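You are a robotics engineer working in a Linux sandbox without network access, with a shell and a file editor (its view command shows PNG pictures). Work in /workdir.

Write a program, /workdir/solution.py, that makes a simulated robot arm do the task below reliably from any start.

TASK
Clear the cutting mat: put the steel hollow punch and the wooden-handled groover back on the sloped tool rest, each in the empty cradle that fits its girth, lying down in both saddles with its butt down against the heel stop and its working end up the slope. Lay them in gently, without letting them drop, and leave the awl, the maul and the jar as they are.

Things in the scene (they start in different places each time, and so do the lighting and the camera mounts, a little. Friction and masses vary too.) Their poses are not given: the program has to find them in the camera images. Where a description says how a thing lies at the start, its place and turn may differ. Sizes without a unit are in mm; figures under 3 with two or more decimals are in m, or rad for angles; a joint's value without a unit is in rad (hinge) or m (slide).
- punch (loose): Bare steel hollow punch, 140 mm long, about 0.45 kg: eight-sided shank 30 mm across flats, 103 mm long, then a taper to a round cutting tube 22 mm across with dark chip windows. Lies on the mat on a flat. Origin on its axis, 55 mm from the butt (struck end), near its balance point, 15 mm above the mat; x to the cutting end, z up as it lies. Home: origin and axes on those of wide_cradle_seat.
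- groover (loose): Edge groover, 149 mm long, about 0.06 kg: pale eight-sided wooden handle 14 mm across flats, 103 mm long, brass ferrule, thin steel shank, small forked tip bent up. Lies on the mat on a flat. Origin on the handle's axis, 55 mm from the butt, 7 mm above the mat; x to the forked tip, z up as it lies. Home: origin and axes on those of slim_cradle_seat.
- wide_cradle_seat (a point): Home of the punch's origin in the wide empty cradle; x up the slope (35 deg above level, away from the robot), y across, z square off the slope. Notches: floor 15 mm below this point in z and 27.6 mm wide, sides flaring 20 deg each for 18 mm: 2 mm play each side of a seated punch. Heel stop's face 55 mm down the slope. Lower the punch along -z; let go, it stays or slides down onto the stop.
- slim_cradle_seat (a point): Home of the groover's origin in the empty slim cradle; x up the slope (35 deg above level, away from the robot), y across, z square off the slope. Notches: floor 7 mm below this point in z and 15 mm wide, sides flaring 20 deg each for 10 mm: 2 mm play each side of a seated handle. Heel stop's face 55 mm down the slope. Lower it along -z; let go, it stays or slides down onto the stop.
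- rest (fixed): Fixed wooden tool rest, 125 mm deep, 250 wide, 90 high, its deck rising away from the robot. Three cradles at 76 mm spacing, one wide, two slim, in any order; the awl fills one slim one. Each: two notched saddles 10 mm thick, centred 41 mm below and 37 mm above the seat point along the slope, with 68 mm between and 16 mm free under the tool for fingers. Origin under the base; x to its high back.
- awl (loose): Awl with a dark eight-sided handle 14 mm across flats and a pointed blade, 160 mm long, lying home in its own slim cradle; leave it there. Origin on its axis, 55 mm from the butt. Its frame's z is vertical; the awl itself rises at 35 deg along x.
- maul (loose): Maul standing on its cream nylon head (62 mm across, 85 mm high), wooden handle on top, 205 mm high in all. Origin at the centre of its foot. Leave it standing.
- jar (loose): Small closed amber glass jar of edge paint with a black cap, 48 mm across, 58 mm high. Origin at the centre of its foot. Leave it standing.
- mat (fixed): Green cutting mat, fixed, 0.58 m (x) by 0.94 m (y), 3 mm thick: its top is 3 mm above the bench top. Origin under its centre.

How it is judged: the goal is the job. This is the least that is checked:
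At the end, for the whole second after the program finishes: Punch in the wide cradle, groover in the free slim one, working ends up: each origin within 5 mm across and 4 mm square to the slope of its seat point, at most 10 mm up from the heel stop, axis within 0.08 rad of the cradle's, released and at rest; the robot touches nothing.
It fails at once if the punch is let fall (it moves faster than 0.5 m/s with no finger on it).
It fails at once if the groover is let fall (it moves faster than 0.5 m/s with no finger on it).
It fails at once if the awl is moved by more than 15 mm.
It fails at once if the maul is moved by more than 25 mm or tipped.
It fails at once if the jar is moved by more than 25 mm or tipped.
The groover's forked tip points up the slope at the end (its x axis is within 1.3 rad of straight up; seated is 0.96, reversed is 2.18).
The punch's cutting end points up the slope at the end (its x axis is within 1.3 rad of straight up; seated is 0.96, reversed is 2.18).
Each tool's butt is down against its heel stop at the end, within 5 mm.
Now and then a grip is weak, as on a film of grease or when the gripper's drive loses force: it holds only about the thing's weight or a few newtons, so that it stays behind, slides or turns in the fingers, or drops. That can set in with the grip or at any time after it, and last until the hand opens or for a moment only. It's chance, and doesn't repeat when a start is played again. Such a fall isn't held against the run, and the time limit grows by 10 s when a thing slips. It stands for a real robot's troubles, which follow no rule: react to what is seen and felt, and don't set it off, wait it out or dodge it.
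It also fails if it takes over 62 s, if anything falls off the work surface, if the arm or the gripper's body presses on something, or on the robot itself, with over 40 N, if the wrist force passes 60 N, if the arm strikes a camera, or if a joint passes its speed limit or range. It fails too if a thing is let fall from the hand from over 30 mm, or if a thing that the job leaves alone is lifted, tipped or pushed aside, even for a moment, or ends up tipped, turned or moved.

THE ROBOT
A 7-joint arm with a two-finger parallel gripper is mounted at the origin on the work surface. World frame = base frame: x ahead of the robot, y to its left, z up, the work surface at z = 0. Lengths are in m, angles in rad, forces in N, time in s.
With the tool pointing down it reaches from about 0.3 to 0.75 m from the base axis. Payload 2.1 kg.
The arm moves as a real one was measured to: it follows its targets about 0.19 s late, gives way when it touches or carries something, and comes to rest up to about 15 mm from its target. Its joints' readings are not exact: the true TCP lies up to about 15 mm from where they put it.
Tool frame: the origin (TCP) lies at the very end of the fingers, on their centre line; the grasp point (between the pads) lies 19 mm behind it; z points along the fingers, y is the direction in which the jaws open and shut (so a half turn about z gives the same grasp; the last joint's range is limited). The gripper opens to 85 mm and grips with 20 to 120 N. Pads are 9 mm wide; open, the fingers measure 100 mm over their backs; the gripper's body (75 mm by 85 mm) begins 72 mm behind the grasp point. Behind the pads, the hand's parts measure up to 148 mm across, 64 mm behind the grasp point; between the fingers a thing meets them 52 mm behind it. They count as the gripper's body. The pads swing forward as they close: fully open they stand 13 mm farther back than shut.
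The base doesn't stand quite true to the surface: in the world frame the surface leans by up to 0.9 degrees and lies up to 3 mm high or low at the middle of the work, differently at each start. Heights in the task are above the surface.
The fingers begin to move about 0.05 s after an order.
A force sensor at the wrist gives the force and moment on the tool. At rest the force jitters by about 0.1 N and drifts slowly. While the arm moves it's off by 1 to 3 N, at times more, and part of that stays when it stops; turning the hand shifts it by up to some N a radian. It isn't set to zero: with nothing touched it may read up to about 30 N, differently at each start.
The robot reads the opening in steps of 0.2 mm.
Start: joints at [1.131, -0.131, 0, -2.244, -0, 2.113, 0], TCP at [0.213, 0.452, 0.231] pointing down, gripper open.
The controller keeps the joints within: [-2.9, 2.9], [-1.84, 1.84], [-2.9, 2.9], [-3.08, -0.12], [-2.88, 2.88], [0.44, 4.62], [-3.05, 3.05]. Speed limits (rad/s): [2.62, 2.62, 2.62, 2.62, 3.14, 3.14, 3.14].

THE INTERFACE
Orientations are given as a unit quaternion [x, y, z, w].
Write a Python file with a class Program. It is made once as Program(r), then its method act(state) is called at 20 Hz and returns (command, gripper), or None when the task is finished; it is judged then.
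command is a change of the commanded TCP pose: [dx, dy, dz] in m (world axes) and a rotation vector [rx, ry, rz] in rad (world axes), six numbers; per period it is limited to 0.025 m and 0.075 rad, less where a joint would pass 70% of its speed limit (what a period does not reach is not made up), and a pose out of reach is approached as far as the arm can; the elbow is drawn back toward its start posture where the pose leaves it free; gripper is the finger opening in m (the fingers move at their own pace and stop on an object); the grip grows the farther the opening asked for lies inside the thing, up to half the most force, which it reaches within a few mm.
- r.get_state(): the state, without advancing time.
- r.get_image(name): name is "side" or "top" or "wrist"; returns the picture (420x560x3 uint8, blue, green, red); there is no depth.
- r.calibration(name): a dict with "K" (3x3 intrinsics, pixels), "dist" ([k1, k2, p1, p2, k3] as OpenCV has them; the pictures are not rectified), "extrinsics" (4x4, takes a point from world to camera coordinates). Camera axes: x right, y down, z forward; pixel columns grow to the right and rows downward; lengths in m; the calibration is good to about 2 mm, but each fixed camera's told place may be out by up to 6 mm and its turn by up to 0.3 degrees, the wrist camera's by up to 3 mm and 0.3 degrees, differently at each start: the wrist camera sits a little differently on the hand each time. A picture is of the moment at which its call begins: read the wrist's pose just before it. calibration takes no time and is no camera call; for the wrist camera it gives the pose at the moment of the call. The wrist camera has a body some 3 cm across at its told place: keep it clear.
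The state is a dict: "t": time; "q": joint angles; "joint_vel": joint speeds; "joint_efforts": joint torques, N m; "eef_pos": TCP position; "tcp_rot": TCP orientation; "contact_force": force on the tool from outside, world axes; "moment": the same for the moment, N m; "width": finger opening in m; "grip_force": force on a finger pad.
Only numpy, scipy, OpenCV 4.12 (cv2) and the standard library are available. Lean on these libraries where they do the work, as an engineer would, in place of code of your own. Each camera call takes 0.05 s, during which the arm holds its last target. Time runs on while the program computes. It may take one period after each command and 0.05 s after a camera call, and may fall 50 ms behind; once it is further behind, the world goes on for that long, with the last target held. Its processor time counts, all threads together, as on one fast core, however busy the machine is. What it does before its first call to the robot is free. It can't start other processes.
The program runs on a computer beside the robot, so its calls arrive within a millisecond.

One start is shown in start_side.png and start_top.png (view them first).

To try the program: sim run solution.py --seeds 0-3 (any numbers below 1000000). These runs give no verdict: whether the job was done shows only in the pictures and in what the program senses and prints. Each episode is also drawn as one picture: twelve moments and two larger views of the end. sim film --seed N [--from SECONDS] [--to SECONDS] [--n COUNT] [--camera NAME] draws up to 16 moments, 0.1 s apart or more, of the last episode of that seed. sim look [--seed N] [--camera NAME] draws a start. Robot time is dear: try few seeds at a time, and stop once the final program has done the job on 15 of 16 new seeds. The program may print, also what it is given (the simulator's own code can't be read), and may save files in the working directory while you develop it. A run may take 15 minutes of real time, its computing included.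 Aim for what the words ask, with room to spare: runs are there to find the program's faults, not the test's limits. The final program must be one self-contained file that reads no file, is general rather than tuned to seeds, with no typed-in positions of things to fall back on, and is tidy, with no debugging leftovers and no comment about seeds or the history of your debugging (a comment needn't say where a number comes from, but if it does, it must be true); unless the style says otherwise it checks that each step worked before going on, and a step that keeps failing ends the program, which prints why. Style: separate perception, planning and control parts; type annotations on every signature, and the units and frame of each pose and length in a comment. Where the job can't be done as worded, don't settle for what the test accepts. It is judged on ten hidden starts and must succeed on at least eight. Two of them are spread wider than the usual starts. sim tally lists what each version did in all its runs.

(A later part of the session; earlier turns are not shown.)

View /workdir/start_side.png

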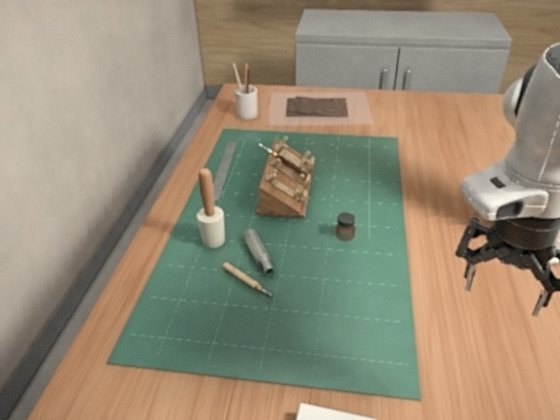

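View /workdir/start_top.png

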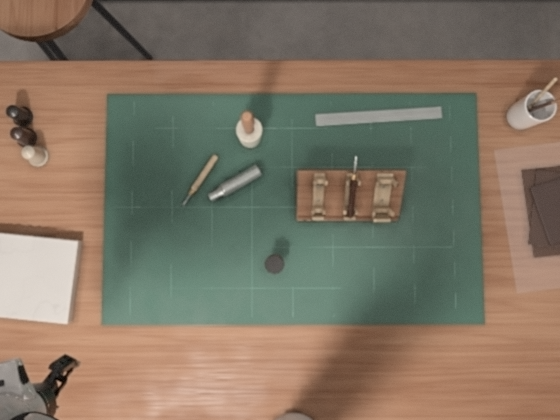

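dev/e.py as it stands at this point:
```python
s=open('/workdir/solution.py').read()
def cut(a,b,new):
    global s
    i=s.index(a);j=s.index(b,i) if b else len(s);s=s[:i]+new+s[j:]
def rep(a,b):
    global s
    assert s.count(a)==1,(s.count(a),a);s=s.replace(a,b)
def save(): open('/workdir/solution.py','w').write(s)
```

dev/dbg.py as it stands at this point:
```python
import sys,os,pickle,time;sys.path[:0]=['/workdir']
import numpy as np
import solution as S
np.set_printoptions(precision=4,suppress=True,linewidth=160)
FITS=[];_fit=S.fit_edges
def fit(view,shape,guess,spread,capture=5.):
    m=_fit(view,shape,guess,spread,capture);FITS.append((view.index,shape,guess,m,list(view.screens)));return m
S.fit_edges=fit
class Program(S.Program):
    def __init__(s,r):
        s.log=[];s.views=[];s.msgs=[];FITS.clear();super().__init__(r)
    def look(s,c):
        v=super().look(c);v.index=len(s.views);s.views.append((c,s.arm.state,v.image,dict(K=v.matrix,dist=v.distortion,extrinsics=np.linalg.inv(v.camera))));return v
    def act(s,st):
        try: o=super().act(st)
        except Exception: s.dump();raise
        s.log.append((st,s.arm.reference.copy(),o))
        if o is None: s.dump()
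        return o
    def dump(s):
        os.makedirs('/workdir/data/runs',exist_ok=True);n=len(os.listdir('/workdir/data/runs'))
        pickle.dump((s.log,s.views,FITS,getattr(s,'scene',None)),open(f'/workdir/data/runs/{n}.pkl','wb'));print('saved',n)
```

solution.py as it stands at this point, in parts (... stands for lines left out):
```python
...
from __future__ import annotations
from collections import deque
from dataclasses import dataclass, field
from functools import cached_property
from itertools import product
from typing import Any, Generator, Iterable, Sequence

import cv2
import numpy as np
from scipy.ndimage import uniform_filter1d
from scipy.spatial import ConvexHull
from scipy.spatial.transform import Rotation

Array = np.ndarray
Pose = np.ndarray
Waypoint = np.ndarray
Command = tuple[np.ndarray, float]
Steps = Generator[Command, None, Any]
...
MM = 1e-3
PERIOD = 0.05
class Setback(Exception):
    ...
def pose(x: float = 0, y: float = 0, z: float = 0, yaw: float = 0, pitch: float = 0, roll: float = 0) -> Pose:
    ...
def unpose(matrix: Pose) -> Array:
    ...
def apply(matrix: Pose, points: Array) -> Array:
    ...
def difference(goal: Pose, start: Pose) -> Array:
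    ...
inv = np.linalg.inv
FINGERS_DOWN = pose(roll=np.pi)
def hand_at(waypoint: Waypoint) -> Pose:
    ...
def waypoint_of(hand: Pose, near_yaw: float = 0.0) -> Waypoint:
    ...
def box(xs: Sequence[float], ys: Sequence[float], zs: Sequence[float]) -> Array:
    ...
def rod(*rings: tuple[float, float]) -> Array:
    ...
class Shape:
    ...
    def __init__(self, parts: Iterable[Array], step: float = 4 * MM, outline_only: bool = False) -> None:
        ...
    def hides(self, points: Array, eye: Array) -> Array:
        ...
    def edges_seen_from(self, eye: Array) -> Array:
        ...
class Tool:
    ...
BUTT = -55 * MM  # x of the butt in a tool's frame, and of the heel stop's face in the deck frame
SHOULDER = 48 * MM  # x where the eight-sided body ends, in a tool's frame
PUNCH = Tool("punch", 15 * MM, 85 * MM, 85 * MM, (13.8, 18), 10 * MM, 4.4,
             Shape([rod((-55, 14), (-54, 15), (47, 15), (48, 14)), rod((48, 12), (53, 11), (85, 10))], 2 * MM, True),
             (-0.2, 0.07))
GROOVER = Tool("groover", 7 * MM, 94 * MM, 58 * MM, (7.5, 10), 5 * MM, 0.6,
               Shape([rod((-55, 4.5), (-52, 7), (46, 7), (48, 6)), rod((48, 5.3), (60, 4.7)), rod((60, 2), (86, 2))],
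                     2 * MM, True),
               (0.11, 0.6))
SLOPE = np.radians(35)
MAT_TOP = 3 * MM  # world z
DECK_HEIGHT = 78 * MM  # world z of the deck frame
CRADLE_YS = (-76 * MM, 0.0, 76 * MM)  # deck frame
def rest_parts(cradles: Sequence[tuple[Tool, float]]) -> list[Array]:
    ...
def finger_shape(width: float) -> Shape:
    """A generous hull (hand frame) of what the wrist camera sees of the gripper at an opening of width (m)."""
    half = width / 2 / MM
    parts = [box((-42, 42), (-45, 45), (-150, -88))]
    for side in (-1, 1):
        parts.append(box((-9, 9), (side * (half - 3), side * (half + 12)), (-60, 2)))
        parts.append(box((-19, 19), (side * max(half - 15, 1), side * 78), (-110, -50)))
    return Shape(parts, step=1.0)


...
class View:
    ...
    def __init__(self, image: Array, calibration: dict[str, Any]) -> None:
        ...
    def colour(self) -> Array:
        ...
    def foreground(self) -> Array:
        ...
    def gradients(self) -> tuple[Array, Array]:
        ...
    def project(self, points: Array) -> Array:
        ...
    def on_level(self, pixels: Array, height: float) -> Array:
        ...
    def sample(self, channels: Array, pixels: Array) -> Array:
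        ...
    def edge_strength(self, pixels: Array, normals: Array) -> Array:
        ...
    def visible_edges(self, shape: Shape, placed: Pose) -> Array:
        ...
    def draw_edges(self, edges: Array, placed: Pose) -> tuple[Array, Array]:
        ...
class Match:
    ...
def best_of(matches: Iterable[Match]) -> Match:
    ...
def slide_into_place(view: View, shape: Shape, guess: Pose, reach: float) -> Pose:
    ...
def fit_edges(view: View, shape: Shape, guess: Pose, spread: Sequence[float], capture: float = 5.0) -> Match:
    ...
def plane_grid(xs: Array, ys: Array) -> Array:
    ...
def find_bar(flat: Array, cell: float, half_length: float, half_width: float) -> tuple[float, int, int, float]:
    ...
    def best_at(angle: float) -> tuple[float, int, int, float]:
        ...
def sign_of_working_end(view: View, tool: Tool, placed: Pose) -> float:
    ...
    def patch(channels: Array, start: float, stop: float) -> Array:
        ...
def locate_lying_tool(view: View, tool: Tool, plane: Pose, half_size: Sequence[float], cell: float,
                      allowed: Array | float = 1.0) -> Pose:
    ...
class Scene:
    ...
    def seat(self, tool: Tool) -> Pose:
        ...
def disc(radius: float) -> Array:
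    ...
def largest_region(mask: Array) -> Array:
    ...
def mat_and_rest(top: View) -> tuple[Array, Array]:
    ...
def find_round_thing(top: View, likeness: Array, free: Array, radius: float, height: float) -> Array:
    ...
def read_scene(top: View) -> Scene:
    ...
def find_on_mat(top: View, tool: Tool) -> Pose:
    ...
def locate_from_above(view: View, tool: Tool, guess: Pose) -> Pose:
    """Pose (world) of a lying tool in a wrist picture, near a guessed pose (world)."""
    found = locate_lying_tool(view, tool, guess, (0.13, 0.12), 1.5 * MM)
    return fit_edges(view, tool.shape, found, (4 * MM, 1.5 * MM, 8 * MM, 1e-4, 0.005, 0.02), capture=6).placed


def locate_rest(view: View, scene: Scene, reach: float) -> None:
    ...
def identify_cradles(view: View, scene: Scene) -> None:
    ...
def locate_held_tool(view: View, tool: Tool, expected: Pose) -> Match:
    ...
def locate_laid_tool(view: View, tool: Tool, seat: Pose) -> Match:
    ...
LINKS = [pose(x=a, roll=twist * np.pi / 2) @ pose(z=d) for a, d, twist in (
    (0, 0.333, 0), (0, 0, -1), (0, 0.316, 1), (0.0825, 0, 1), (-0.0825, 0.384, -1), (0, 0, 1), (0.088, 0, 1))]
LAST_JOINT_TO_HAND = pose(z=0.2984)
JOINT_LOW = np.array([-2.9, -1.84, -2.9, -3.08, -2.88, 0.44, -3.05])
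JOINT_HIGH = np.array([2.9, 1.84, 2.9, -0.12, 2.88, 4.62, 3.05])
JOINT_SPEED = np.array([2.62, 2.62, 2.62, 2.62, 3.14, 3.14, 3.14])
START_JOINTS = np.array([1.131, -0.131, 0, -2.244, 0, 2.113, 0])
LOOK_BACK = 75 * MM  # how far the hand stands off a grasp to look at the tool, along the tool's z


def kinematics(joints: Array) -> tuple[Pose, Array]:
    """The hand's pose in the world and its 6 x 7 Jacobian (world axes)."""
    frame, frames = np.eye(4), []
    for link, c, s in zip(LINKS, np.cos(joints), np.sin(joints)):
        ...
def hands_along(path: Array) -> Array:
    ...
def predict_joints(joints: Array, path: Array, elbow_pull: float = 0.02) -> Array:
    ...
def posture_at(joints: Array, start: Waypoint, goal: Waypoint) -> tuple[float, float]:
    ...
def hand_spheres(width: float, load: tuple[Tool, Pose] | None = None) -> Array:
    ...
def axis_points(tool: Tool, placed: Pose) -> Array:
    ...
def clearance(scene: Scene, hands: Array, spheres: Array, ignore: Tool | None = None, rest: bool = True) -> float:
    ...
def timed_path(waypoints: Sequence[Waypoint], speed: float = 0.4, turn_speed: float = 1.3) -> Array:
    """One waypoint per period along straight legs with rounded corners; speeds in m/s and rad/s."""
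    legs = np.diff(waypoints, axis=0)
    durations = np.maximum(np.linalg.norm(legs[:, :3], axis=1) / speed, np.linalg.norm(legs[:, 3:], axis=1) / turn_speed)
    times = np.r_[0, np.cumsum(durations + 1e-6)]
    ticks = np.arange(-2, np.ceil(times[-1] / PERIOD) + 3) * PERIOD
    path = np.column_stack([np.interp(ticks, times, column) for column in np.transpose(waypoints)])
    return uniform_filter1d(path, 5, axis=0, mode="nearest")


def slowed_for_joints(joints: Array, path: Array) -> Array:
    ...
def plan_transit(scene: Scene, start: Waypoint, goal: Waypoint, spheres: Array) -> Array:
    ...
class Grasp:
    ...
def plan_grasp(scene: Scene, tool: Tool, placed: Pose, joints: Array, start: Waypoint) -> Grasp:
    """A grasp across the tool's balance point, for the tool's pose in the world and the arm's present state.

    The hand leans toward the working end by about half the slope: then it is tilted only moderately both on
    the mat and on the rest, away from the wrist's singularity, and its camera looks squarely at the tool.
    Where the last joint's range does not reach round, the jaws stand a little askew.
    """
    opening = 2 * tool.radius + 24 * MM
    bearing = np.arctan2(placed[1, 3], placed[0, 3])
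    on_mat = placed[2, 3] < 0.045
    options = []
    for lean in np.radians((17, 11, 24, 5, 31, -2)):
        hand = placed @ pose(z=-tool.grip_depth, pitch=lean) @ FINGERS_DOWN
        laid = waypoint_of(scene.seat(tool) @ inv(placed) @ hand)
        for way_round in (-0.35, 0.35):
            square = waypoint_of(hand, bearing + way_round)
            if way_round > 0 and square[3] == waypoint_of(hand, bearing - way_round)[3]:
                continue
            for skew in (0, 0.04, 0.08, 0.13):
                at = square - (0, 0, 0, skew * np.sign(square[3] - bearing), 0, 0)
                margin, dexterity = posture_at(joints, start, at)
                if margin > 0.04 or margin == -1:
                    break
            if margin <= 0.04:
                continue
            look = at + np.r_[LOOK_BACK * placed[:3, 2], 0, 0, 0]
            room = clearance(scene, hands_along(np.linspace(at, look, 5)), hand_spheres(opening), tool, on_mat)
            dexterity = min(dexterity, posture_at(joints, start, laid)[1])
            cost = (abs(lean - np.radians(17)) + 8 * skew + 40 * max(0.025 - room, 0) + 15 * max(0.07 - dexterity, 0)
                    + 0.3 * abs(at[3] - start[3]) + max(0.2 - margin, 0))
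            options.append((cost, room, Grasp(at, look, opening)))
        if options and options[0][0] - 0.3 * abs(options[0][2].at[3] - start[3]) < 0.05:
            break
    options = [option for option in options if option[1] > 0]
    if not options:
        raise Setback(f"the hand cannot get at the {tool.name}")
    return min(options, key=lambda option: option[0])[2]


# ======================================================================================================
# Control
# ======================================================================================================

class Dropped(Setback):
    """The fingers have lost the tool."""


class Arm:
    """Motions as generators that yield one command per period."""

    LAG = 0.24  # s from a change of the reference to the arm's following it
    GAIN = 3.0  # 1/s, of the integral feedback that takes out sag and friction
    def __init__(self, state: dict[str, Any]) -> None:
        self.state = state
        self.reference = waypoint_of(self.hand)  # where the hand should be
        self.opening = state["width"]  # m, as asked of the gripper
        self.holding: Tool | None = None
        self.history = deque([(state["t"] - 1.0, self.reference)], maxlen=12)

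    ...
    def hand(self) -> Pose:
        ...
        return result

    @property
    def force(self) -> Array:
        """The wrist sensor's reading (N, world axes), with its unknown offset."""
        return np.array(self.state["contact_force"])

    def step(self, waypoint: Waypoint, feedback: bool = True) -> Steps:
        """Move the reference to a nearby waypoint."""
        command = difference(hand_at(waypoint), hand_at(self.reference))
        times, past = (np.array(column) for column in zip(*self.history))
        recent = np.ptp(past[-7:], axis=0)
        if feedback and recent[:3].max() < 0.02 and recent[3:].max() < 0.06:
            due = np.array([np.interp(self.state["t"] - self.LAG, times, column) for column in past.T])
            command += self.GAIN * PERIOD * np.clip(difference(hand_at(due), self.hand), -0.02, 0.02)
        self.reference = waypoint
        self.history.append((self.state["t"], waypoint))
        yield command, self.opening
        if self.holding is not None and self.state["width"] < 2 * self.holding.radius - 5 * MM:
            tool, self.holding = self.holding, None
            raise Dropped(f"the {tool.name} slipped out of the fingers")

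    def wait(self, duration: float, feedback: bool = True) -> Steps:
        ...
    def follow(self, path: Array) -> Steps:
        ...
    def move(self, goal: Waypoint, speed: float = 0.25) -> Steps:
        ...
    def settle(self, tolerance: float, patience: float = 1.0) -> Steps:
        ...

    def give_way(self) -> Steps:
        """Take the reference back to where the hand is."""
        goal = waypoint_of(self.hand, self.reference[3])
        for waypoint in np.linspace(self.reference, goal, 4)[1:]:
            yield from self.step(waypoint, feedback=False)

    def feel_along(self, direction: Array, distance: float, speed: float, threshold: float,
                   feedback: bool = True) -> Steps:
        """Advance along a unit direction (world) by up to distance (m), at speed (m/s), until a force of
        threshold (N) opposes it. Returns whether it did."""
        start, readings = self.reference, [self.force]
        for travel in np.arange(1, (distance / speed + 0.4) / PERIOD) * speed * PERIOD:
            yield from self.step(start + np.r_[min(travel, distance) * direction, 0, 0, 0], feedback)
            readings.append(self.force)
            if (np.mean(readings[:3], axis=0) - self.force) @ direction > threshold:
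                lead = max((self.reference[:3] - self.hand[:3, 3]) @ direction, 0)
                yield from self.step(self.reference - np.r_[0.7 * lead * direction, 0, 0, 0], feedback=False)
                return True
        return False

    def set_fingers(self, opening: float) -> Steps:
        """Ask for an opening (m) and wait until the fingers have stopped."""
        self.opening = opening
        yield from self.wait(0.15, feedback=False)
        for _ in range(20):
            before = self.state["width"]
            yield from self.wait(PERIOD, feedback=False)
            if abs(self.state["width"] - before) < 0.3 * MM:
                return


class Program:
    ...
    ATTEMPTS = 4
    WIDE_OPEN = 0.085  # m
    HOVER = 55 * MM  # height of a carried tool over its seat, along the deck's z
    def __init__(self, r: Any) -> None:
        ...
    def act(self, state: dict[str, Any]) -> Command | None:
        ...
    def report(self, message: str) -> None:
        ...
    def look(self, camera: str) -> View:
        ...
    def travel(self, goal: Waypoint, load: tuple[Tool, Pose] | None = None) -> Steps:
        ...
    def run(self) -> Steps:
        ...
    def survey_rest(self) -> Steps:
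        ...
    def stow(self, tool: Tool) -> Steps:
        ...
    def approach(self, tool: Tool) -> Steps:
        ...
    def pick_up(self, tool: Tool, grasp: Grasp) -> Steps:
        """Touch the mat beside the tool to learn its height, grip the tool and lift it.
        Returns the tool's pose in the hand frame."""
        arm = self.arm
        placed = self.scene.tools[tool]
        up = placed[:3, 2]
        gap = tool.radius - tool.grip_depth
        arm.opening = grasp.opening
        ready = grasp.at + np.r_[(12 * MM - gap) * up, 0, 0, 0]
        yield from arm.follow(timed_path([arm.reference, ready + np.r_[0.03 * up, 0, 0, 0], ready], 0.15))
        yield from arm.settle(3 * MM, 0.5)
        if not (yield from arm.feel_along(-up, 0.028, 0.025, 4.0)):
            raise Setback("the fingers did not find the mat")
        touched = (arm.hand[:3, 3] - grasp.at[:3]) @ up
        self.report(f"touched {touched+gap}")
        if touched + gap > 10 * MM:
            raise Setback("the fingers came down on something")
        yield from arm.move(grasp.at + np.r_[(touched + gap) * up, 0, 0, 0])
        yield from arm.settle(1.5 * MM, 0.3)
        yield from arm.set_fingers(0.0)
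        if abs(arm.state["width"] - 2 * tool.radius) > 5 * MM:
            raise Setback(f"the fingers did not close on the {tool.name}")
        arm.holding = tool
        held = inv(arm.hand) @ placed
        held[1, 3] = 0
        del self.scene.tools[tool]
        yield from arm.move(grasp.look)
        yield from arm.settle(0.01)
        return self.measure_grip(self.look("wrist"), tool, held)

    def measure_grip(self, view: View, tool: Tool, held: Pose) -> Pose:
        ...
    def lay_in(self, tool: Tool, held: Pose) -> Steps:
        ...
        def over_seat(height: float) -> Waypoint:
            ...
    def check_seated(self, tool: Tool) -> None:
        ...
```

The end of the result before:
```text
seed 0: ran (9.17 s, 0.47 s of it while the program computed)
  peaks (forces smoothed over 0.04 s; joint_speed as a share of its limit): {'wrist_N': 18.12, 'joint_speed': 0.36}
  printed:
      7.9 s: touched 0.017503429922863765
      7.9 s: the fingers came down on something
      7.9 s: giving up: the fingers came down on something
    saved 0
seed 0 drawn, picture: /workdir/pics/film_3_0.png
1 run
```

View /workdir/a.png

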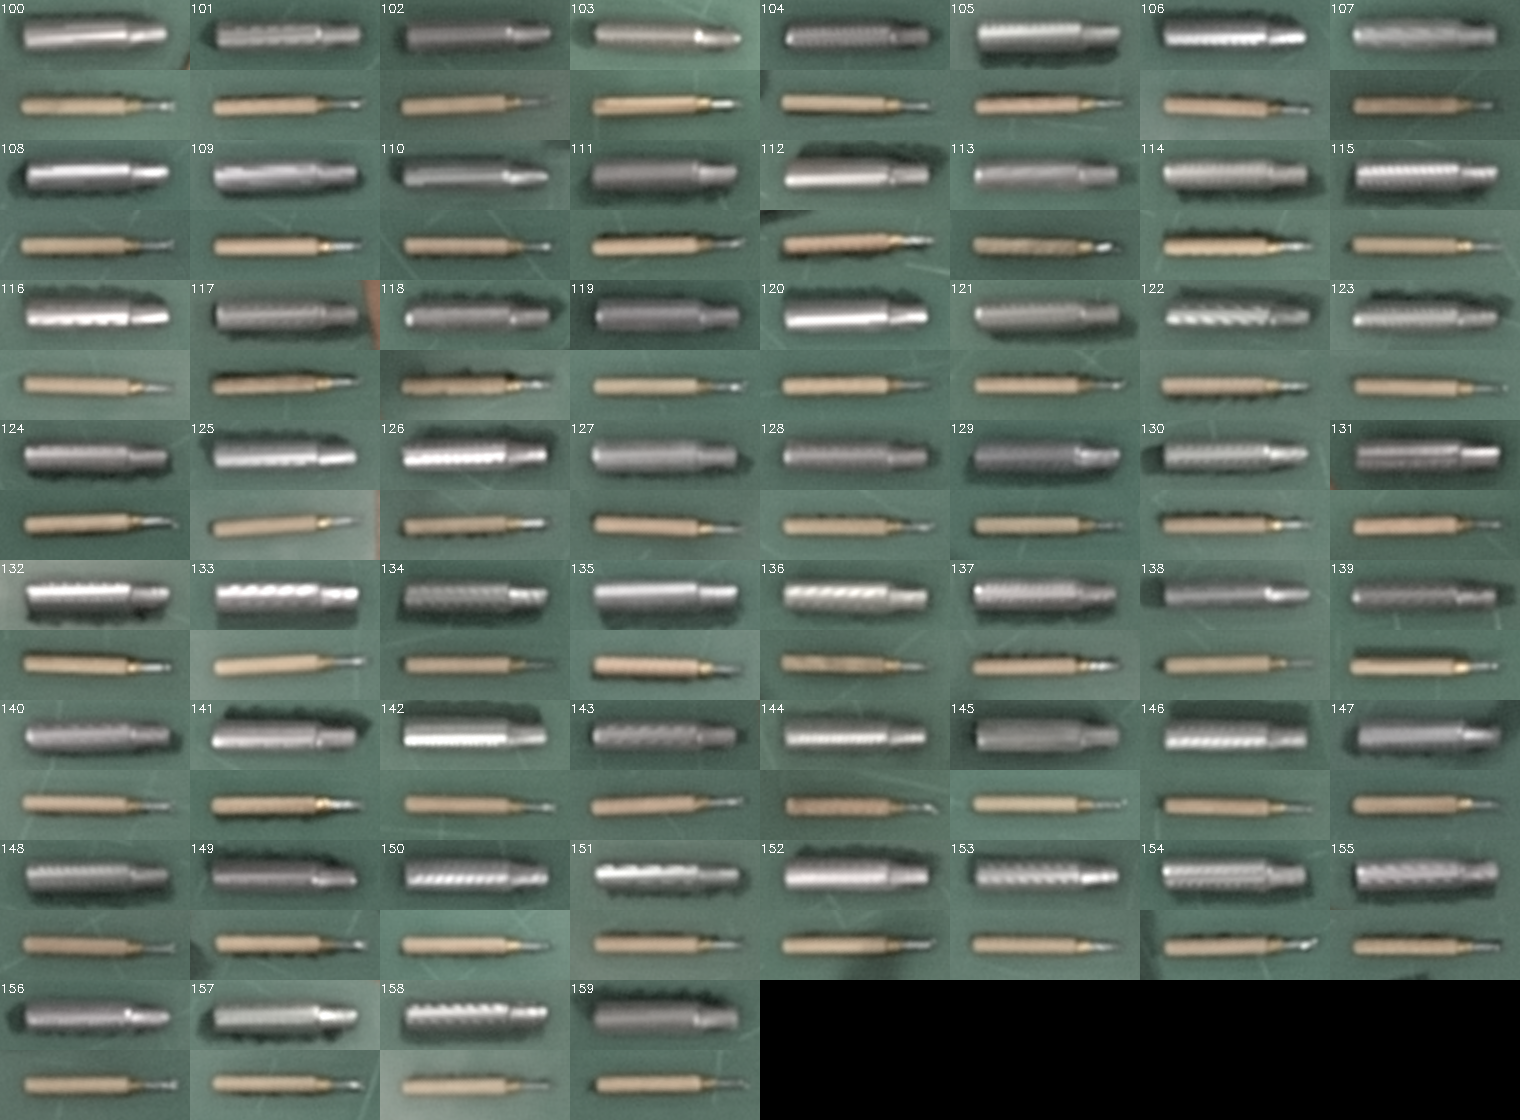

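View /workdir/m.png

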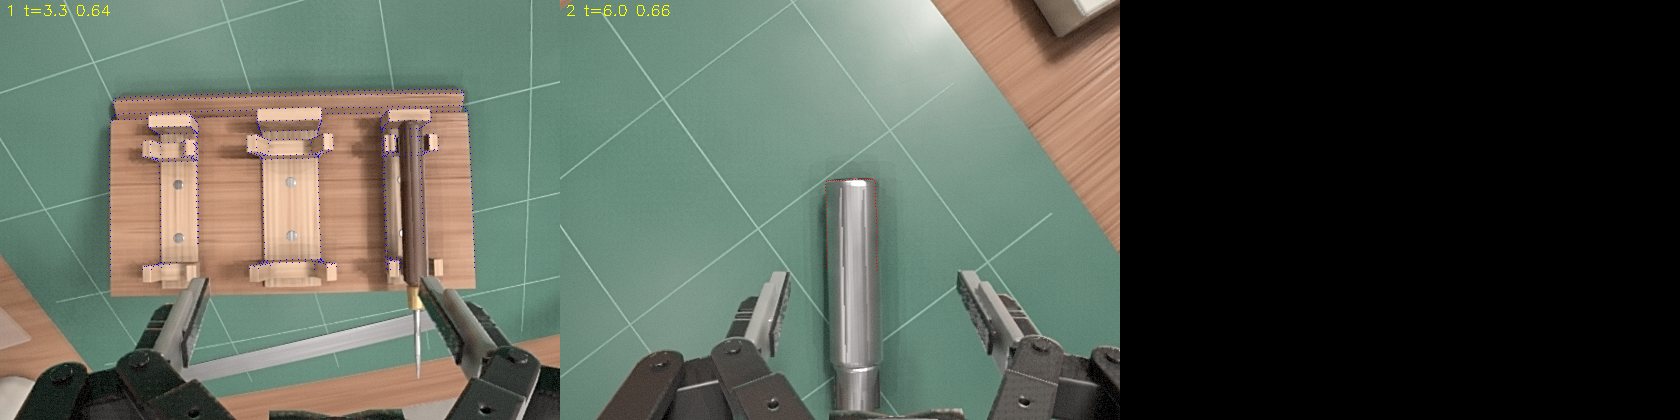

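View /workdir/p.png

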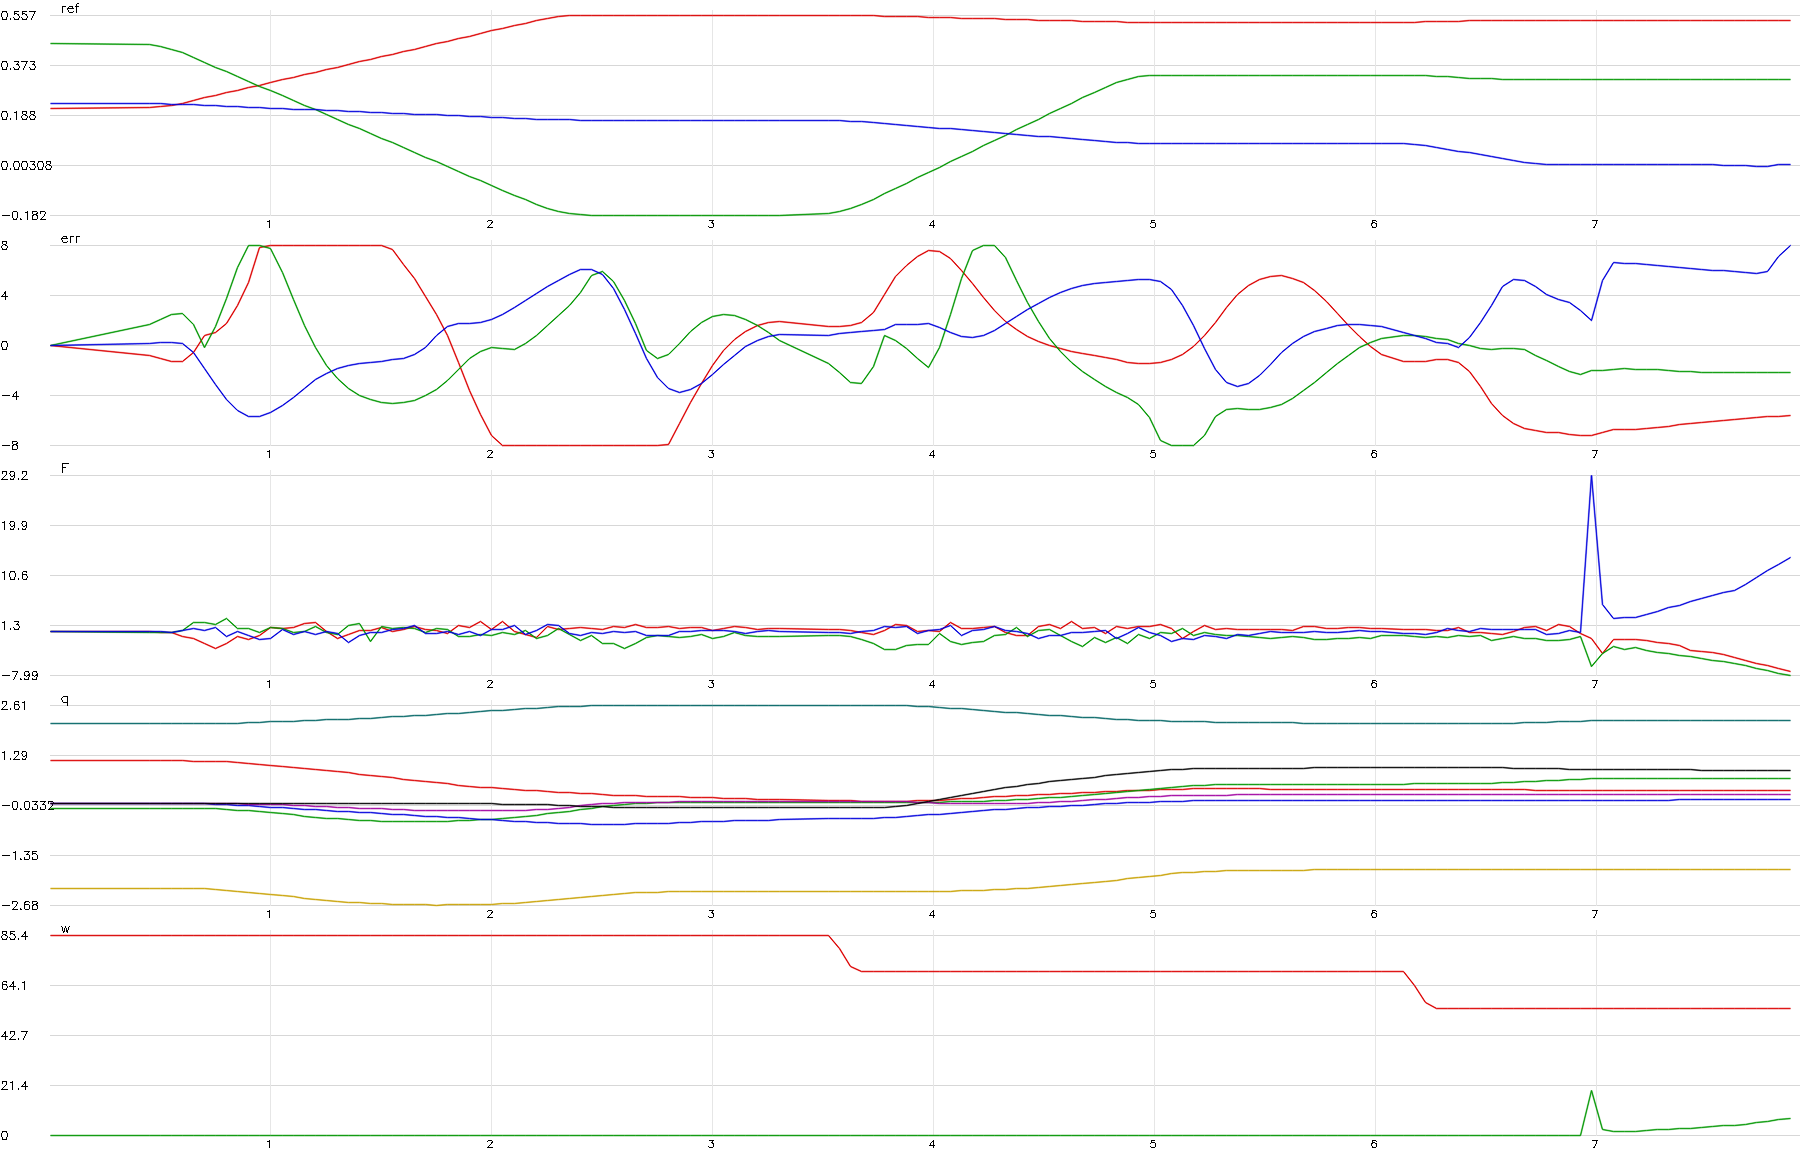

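```bash
cd /workdir; cat > dev/ed.py <<'E'
from e import *
cut('    parts = [box((-42, 42)','    return Shape(parts, step=1.0)','''    parts = [box((-12, 12), (-25, 25), (-110, -92))]
    for side in (-1, 1):
        parts.append(box((-8, 8), (side * (half - 2.5), side * (half + 11)), (-60, 1)))
        parts.append(box((-10, 10), (side * (half + 4), side * (half + 27)), (-80, -40)))
        parts.append(box((-16, 16), (side * max(half - 8, 2), side * 78), (-110, -68)))
''')
rep("LOOK_BACK = 75 * MM","LOOK_BACK = 90 * MM")
rep("            look = at + np.r_[LOOK_BACK * placed[:3, 2], 0, 0, 0]","            look = at + np.r_[placed[:3, :3] @ (0.1 * lean, 0, LOOK_BACK), 0, 0, 0]  # the whole tool is in sight")
rep("(4 * MM, 1.5 * MM, 8 * MM, 1e-4, 0.005, 0.02)","(4 * MM, 1.5 * MM, 12 * MM, 1e-4, 0.005, 0.02)")
rep('''    ticks = np.arange(-2, np.ceil(times[-1] / PERIOD) + 3) * PERIOD''','''    ticks = np.arange(-3, np.ceil(times[-1] / PERIOD) + 4) * PERIOD''')
rep('''    return uniform_filter1d(path, 5, axis=0, mode="nearest")''','''    return convolve1d(path, np.array([1, 2, 3, 3, 3, 2, 1]) / 15, axis=0, mode="nearest")''')
rep("import uniform_filter1d","import convolve1d")
cut('    def step(self, waypoint','        self.reference = waypoint\n        self.history','''    def step(self, waypoint: Waypoint, feedback: bool = True, free: Array | None = None) -> Steps:
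        """Move the reference to a nearby waypoint. No feedback acts along the unit direction free (world)."""
        command = difference(hand_at(waypoint), hand_at(self.reference))
        times, past = (np.array(column) for column in zip(*self.history))
        recent = np.ptp(past[-7:], axis=0)
        if feedback and recent[:3].max() < 0.02 and recent[3:].max() < 0.06:
            due = np.array([np.interp(self.state["t"] - self.LAG, times, column) for column in past.T])
            error = np.clip(difference(hand_at(due), self.hand), -0.02, 0.02)
            if free is not None:
                error[:3] -= free * (error[:3] @ free)
            command += self.GAIN * PERIOD * error
''')
cut('    def feel_along','    def set_fingers','''    def feel_along(self, direction: Array, distance: float, speed: float, threshold: float,
                   feedback: bool = True) -> Steps:
        """Advance along a unit direction (world) at speed (m/s) until a force of threshold (N) opposes it or
        the hand has gone a distance (m). Returns whether it met that force.

        The arm is soft, so the reference is left ahead of the hand, which keeps up a light pressure.
        """
        start, readings = self.reference, [self.force]
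        for travel in np.arange(speed * PERIOD, distance + 0.03, speed * PERIOD):
            yield from self.step(start + np.r_[travel * direction, 0, 0, 0], feedback, free=direction)
            readings.append(self.force)
            against = (np.mean(readings[:3], axis=0) - readings[-2:]) @ direction
            if against.min() > threshold or (self.hand[:3, 3] - start[:3]) @ direction > distance:
                yield from self.step(self.reference - np.r_[0.15 * speed * direction, 0, 0, 0], feedback=False)
                return against.min() > threshold
        return False

''')
rep("(12 * MM - gap)","(13 * MM - gap)")
rep("feel_along(-up, 0.028, 0.025, 4.0)","feel_along(-up, 0.028, 0.03, 3.0)")
rep("        yield from arm.move(grasp.look)\n","        yield from arm.move(arm.reference + np.r_[0.07 * up, 0, 0, 0])\n")
rep("    GAIN = 3.0","    GAIN = 2.5")
save()
E
python3 dev/ed.py;  sim run dev/dbg.py --seeds 0; python3 dev/show.py 1
```

View /workdir/m.png

View /workdir/p.png

```text
seed 0: ran (41.18 s, 0.53 s of it while the program computed)
  peaks (forces smoothed over 0.04 s; joint_speed as a share of its limit): {'wrist_N': 14.13, 'joint_speed': 0.66}
  printed:
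      8.5 s: touched -0.0012916812740563716
     15.2 s: align [ 0.0076 -0.0008  0.0209 -0.0027 -0.0261  0.0062]
     16.1 s: align [ 0.0038  0.0014  0.0209 -0.0039  0.0277  0.0034]
     18.4 s: down True [ 0.0032 -0.     -0.0024  0.0001 -0.0024 -0.0003]
     20.4 s: heel True [-0.0017 -0.0008 -0.0034 -0.0009 -0.0381 -0.0039]
     22.0 s: seated 0.7084326148033142 [-0.0003 -0.0022  0.0069 -0.0031  0.0358 -0.0001]
     27.0 s: touched -0.00747157326272155
     34.2 s: align [ 0.0062 -0.0006  0.0222 -0.0011  0.1796  0.0085]
     36.4 s: down True [ 0.0049  0.0002  0.0074  0.0005 -0.0058 -0.0041]
     38.3 s: heel True [-0.0049  0.0014  0.0086  0.0066 -0.0423 -0.0115]
     39.8 s: seated 0.49951454997062683 [ 0.0044 -0.0002 -0.0029 -0.0187  0.0101 -0.    ]
     39.8 s: both tools are in their cradles
    saved 1
seed 0 drawn, picture: /workdir/pics/film_4_0.png
1 run
```

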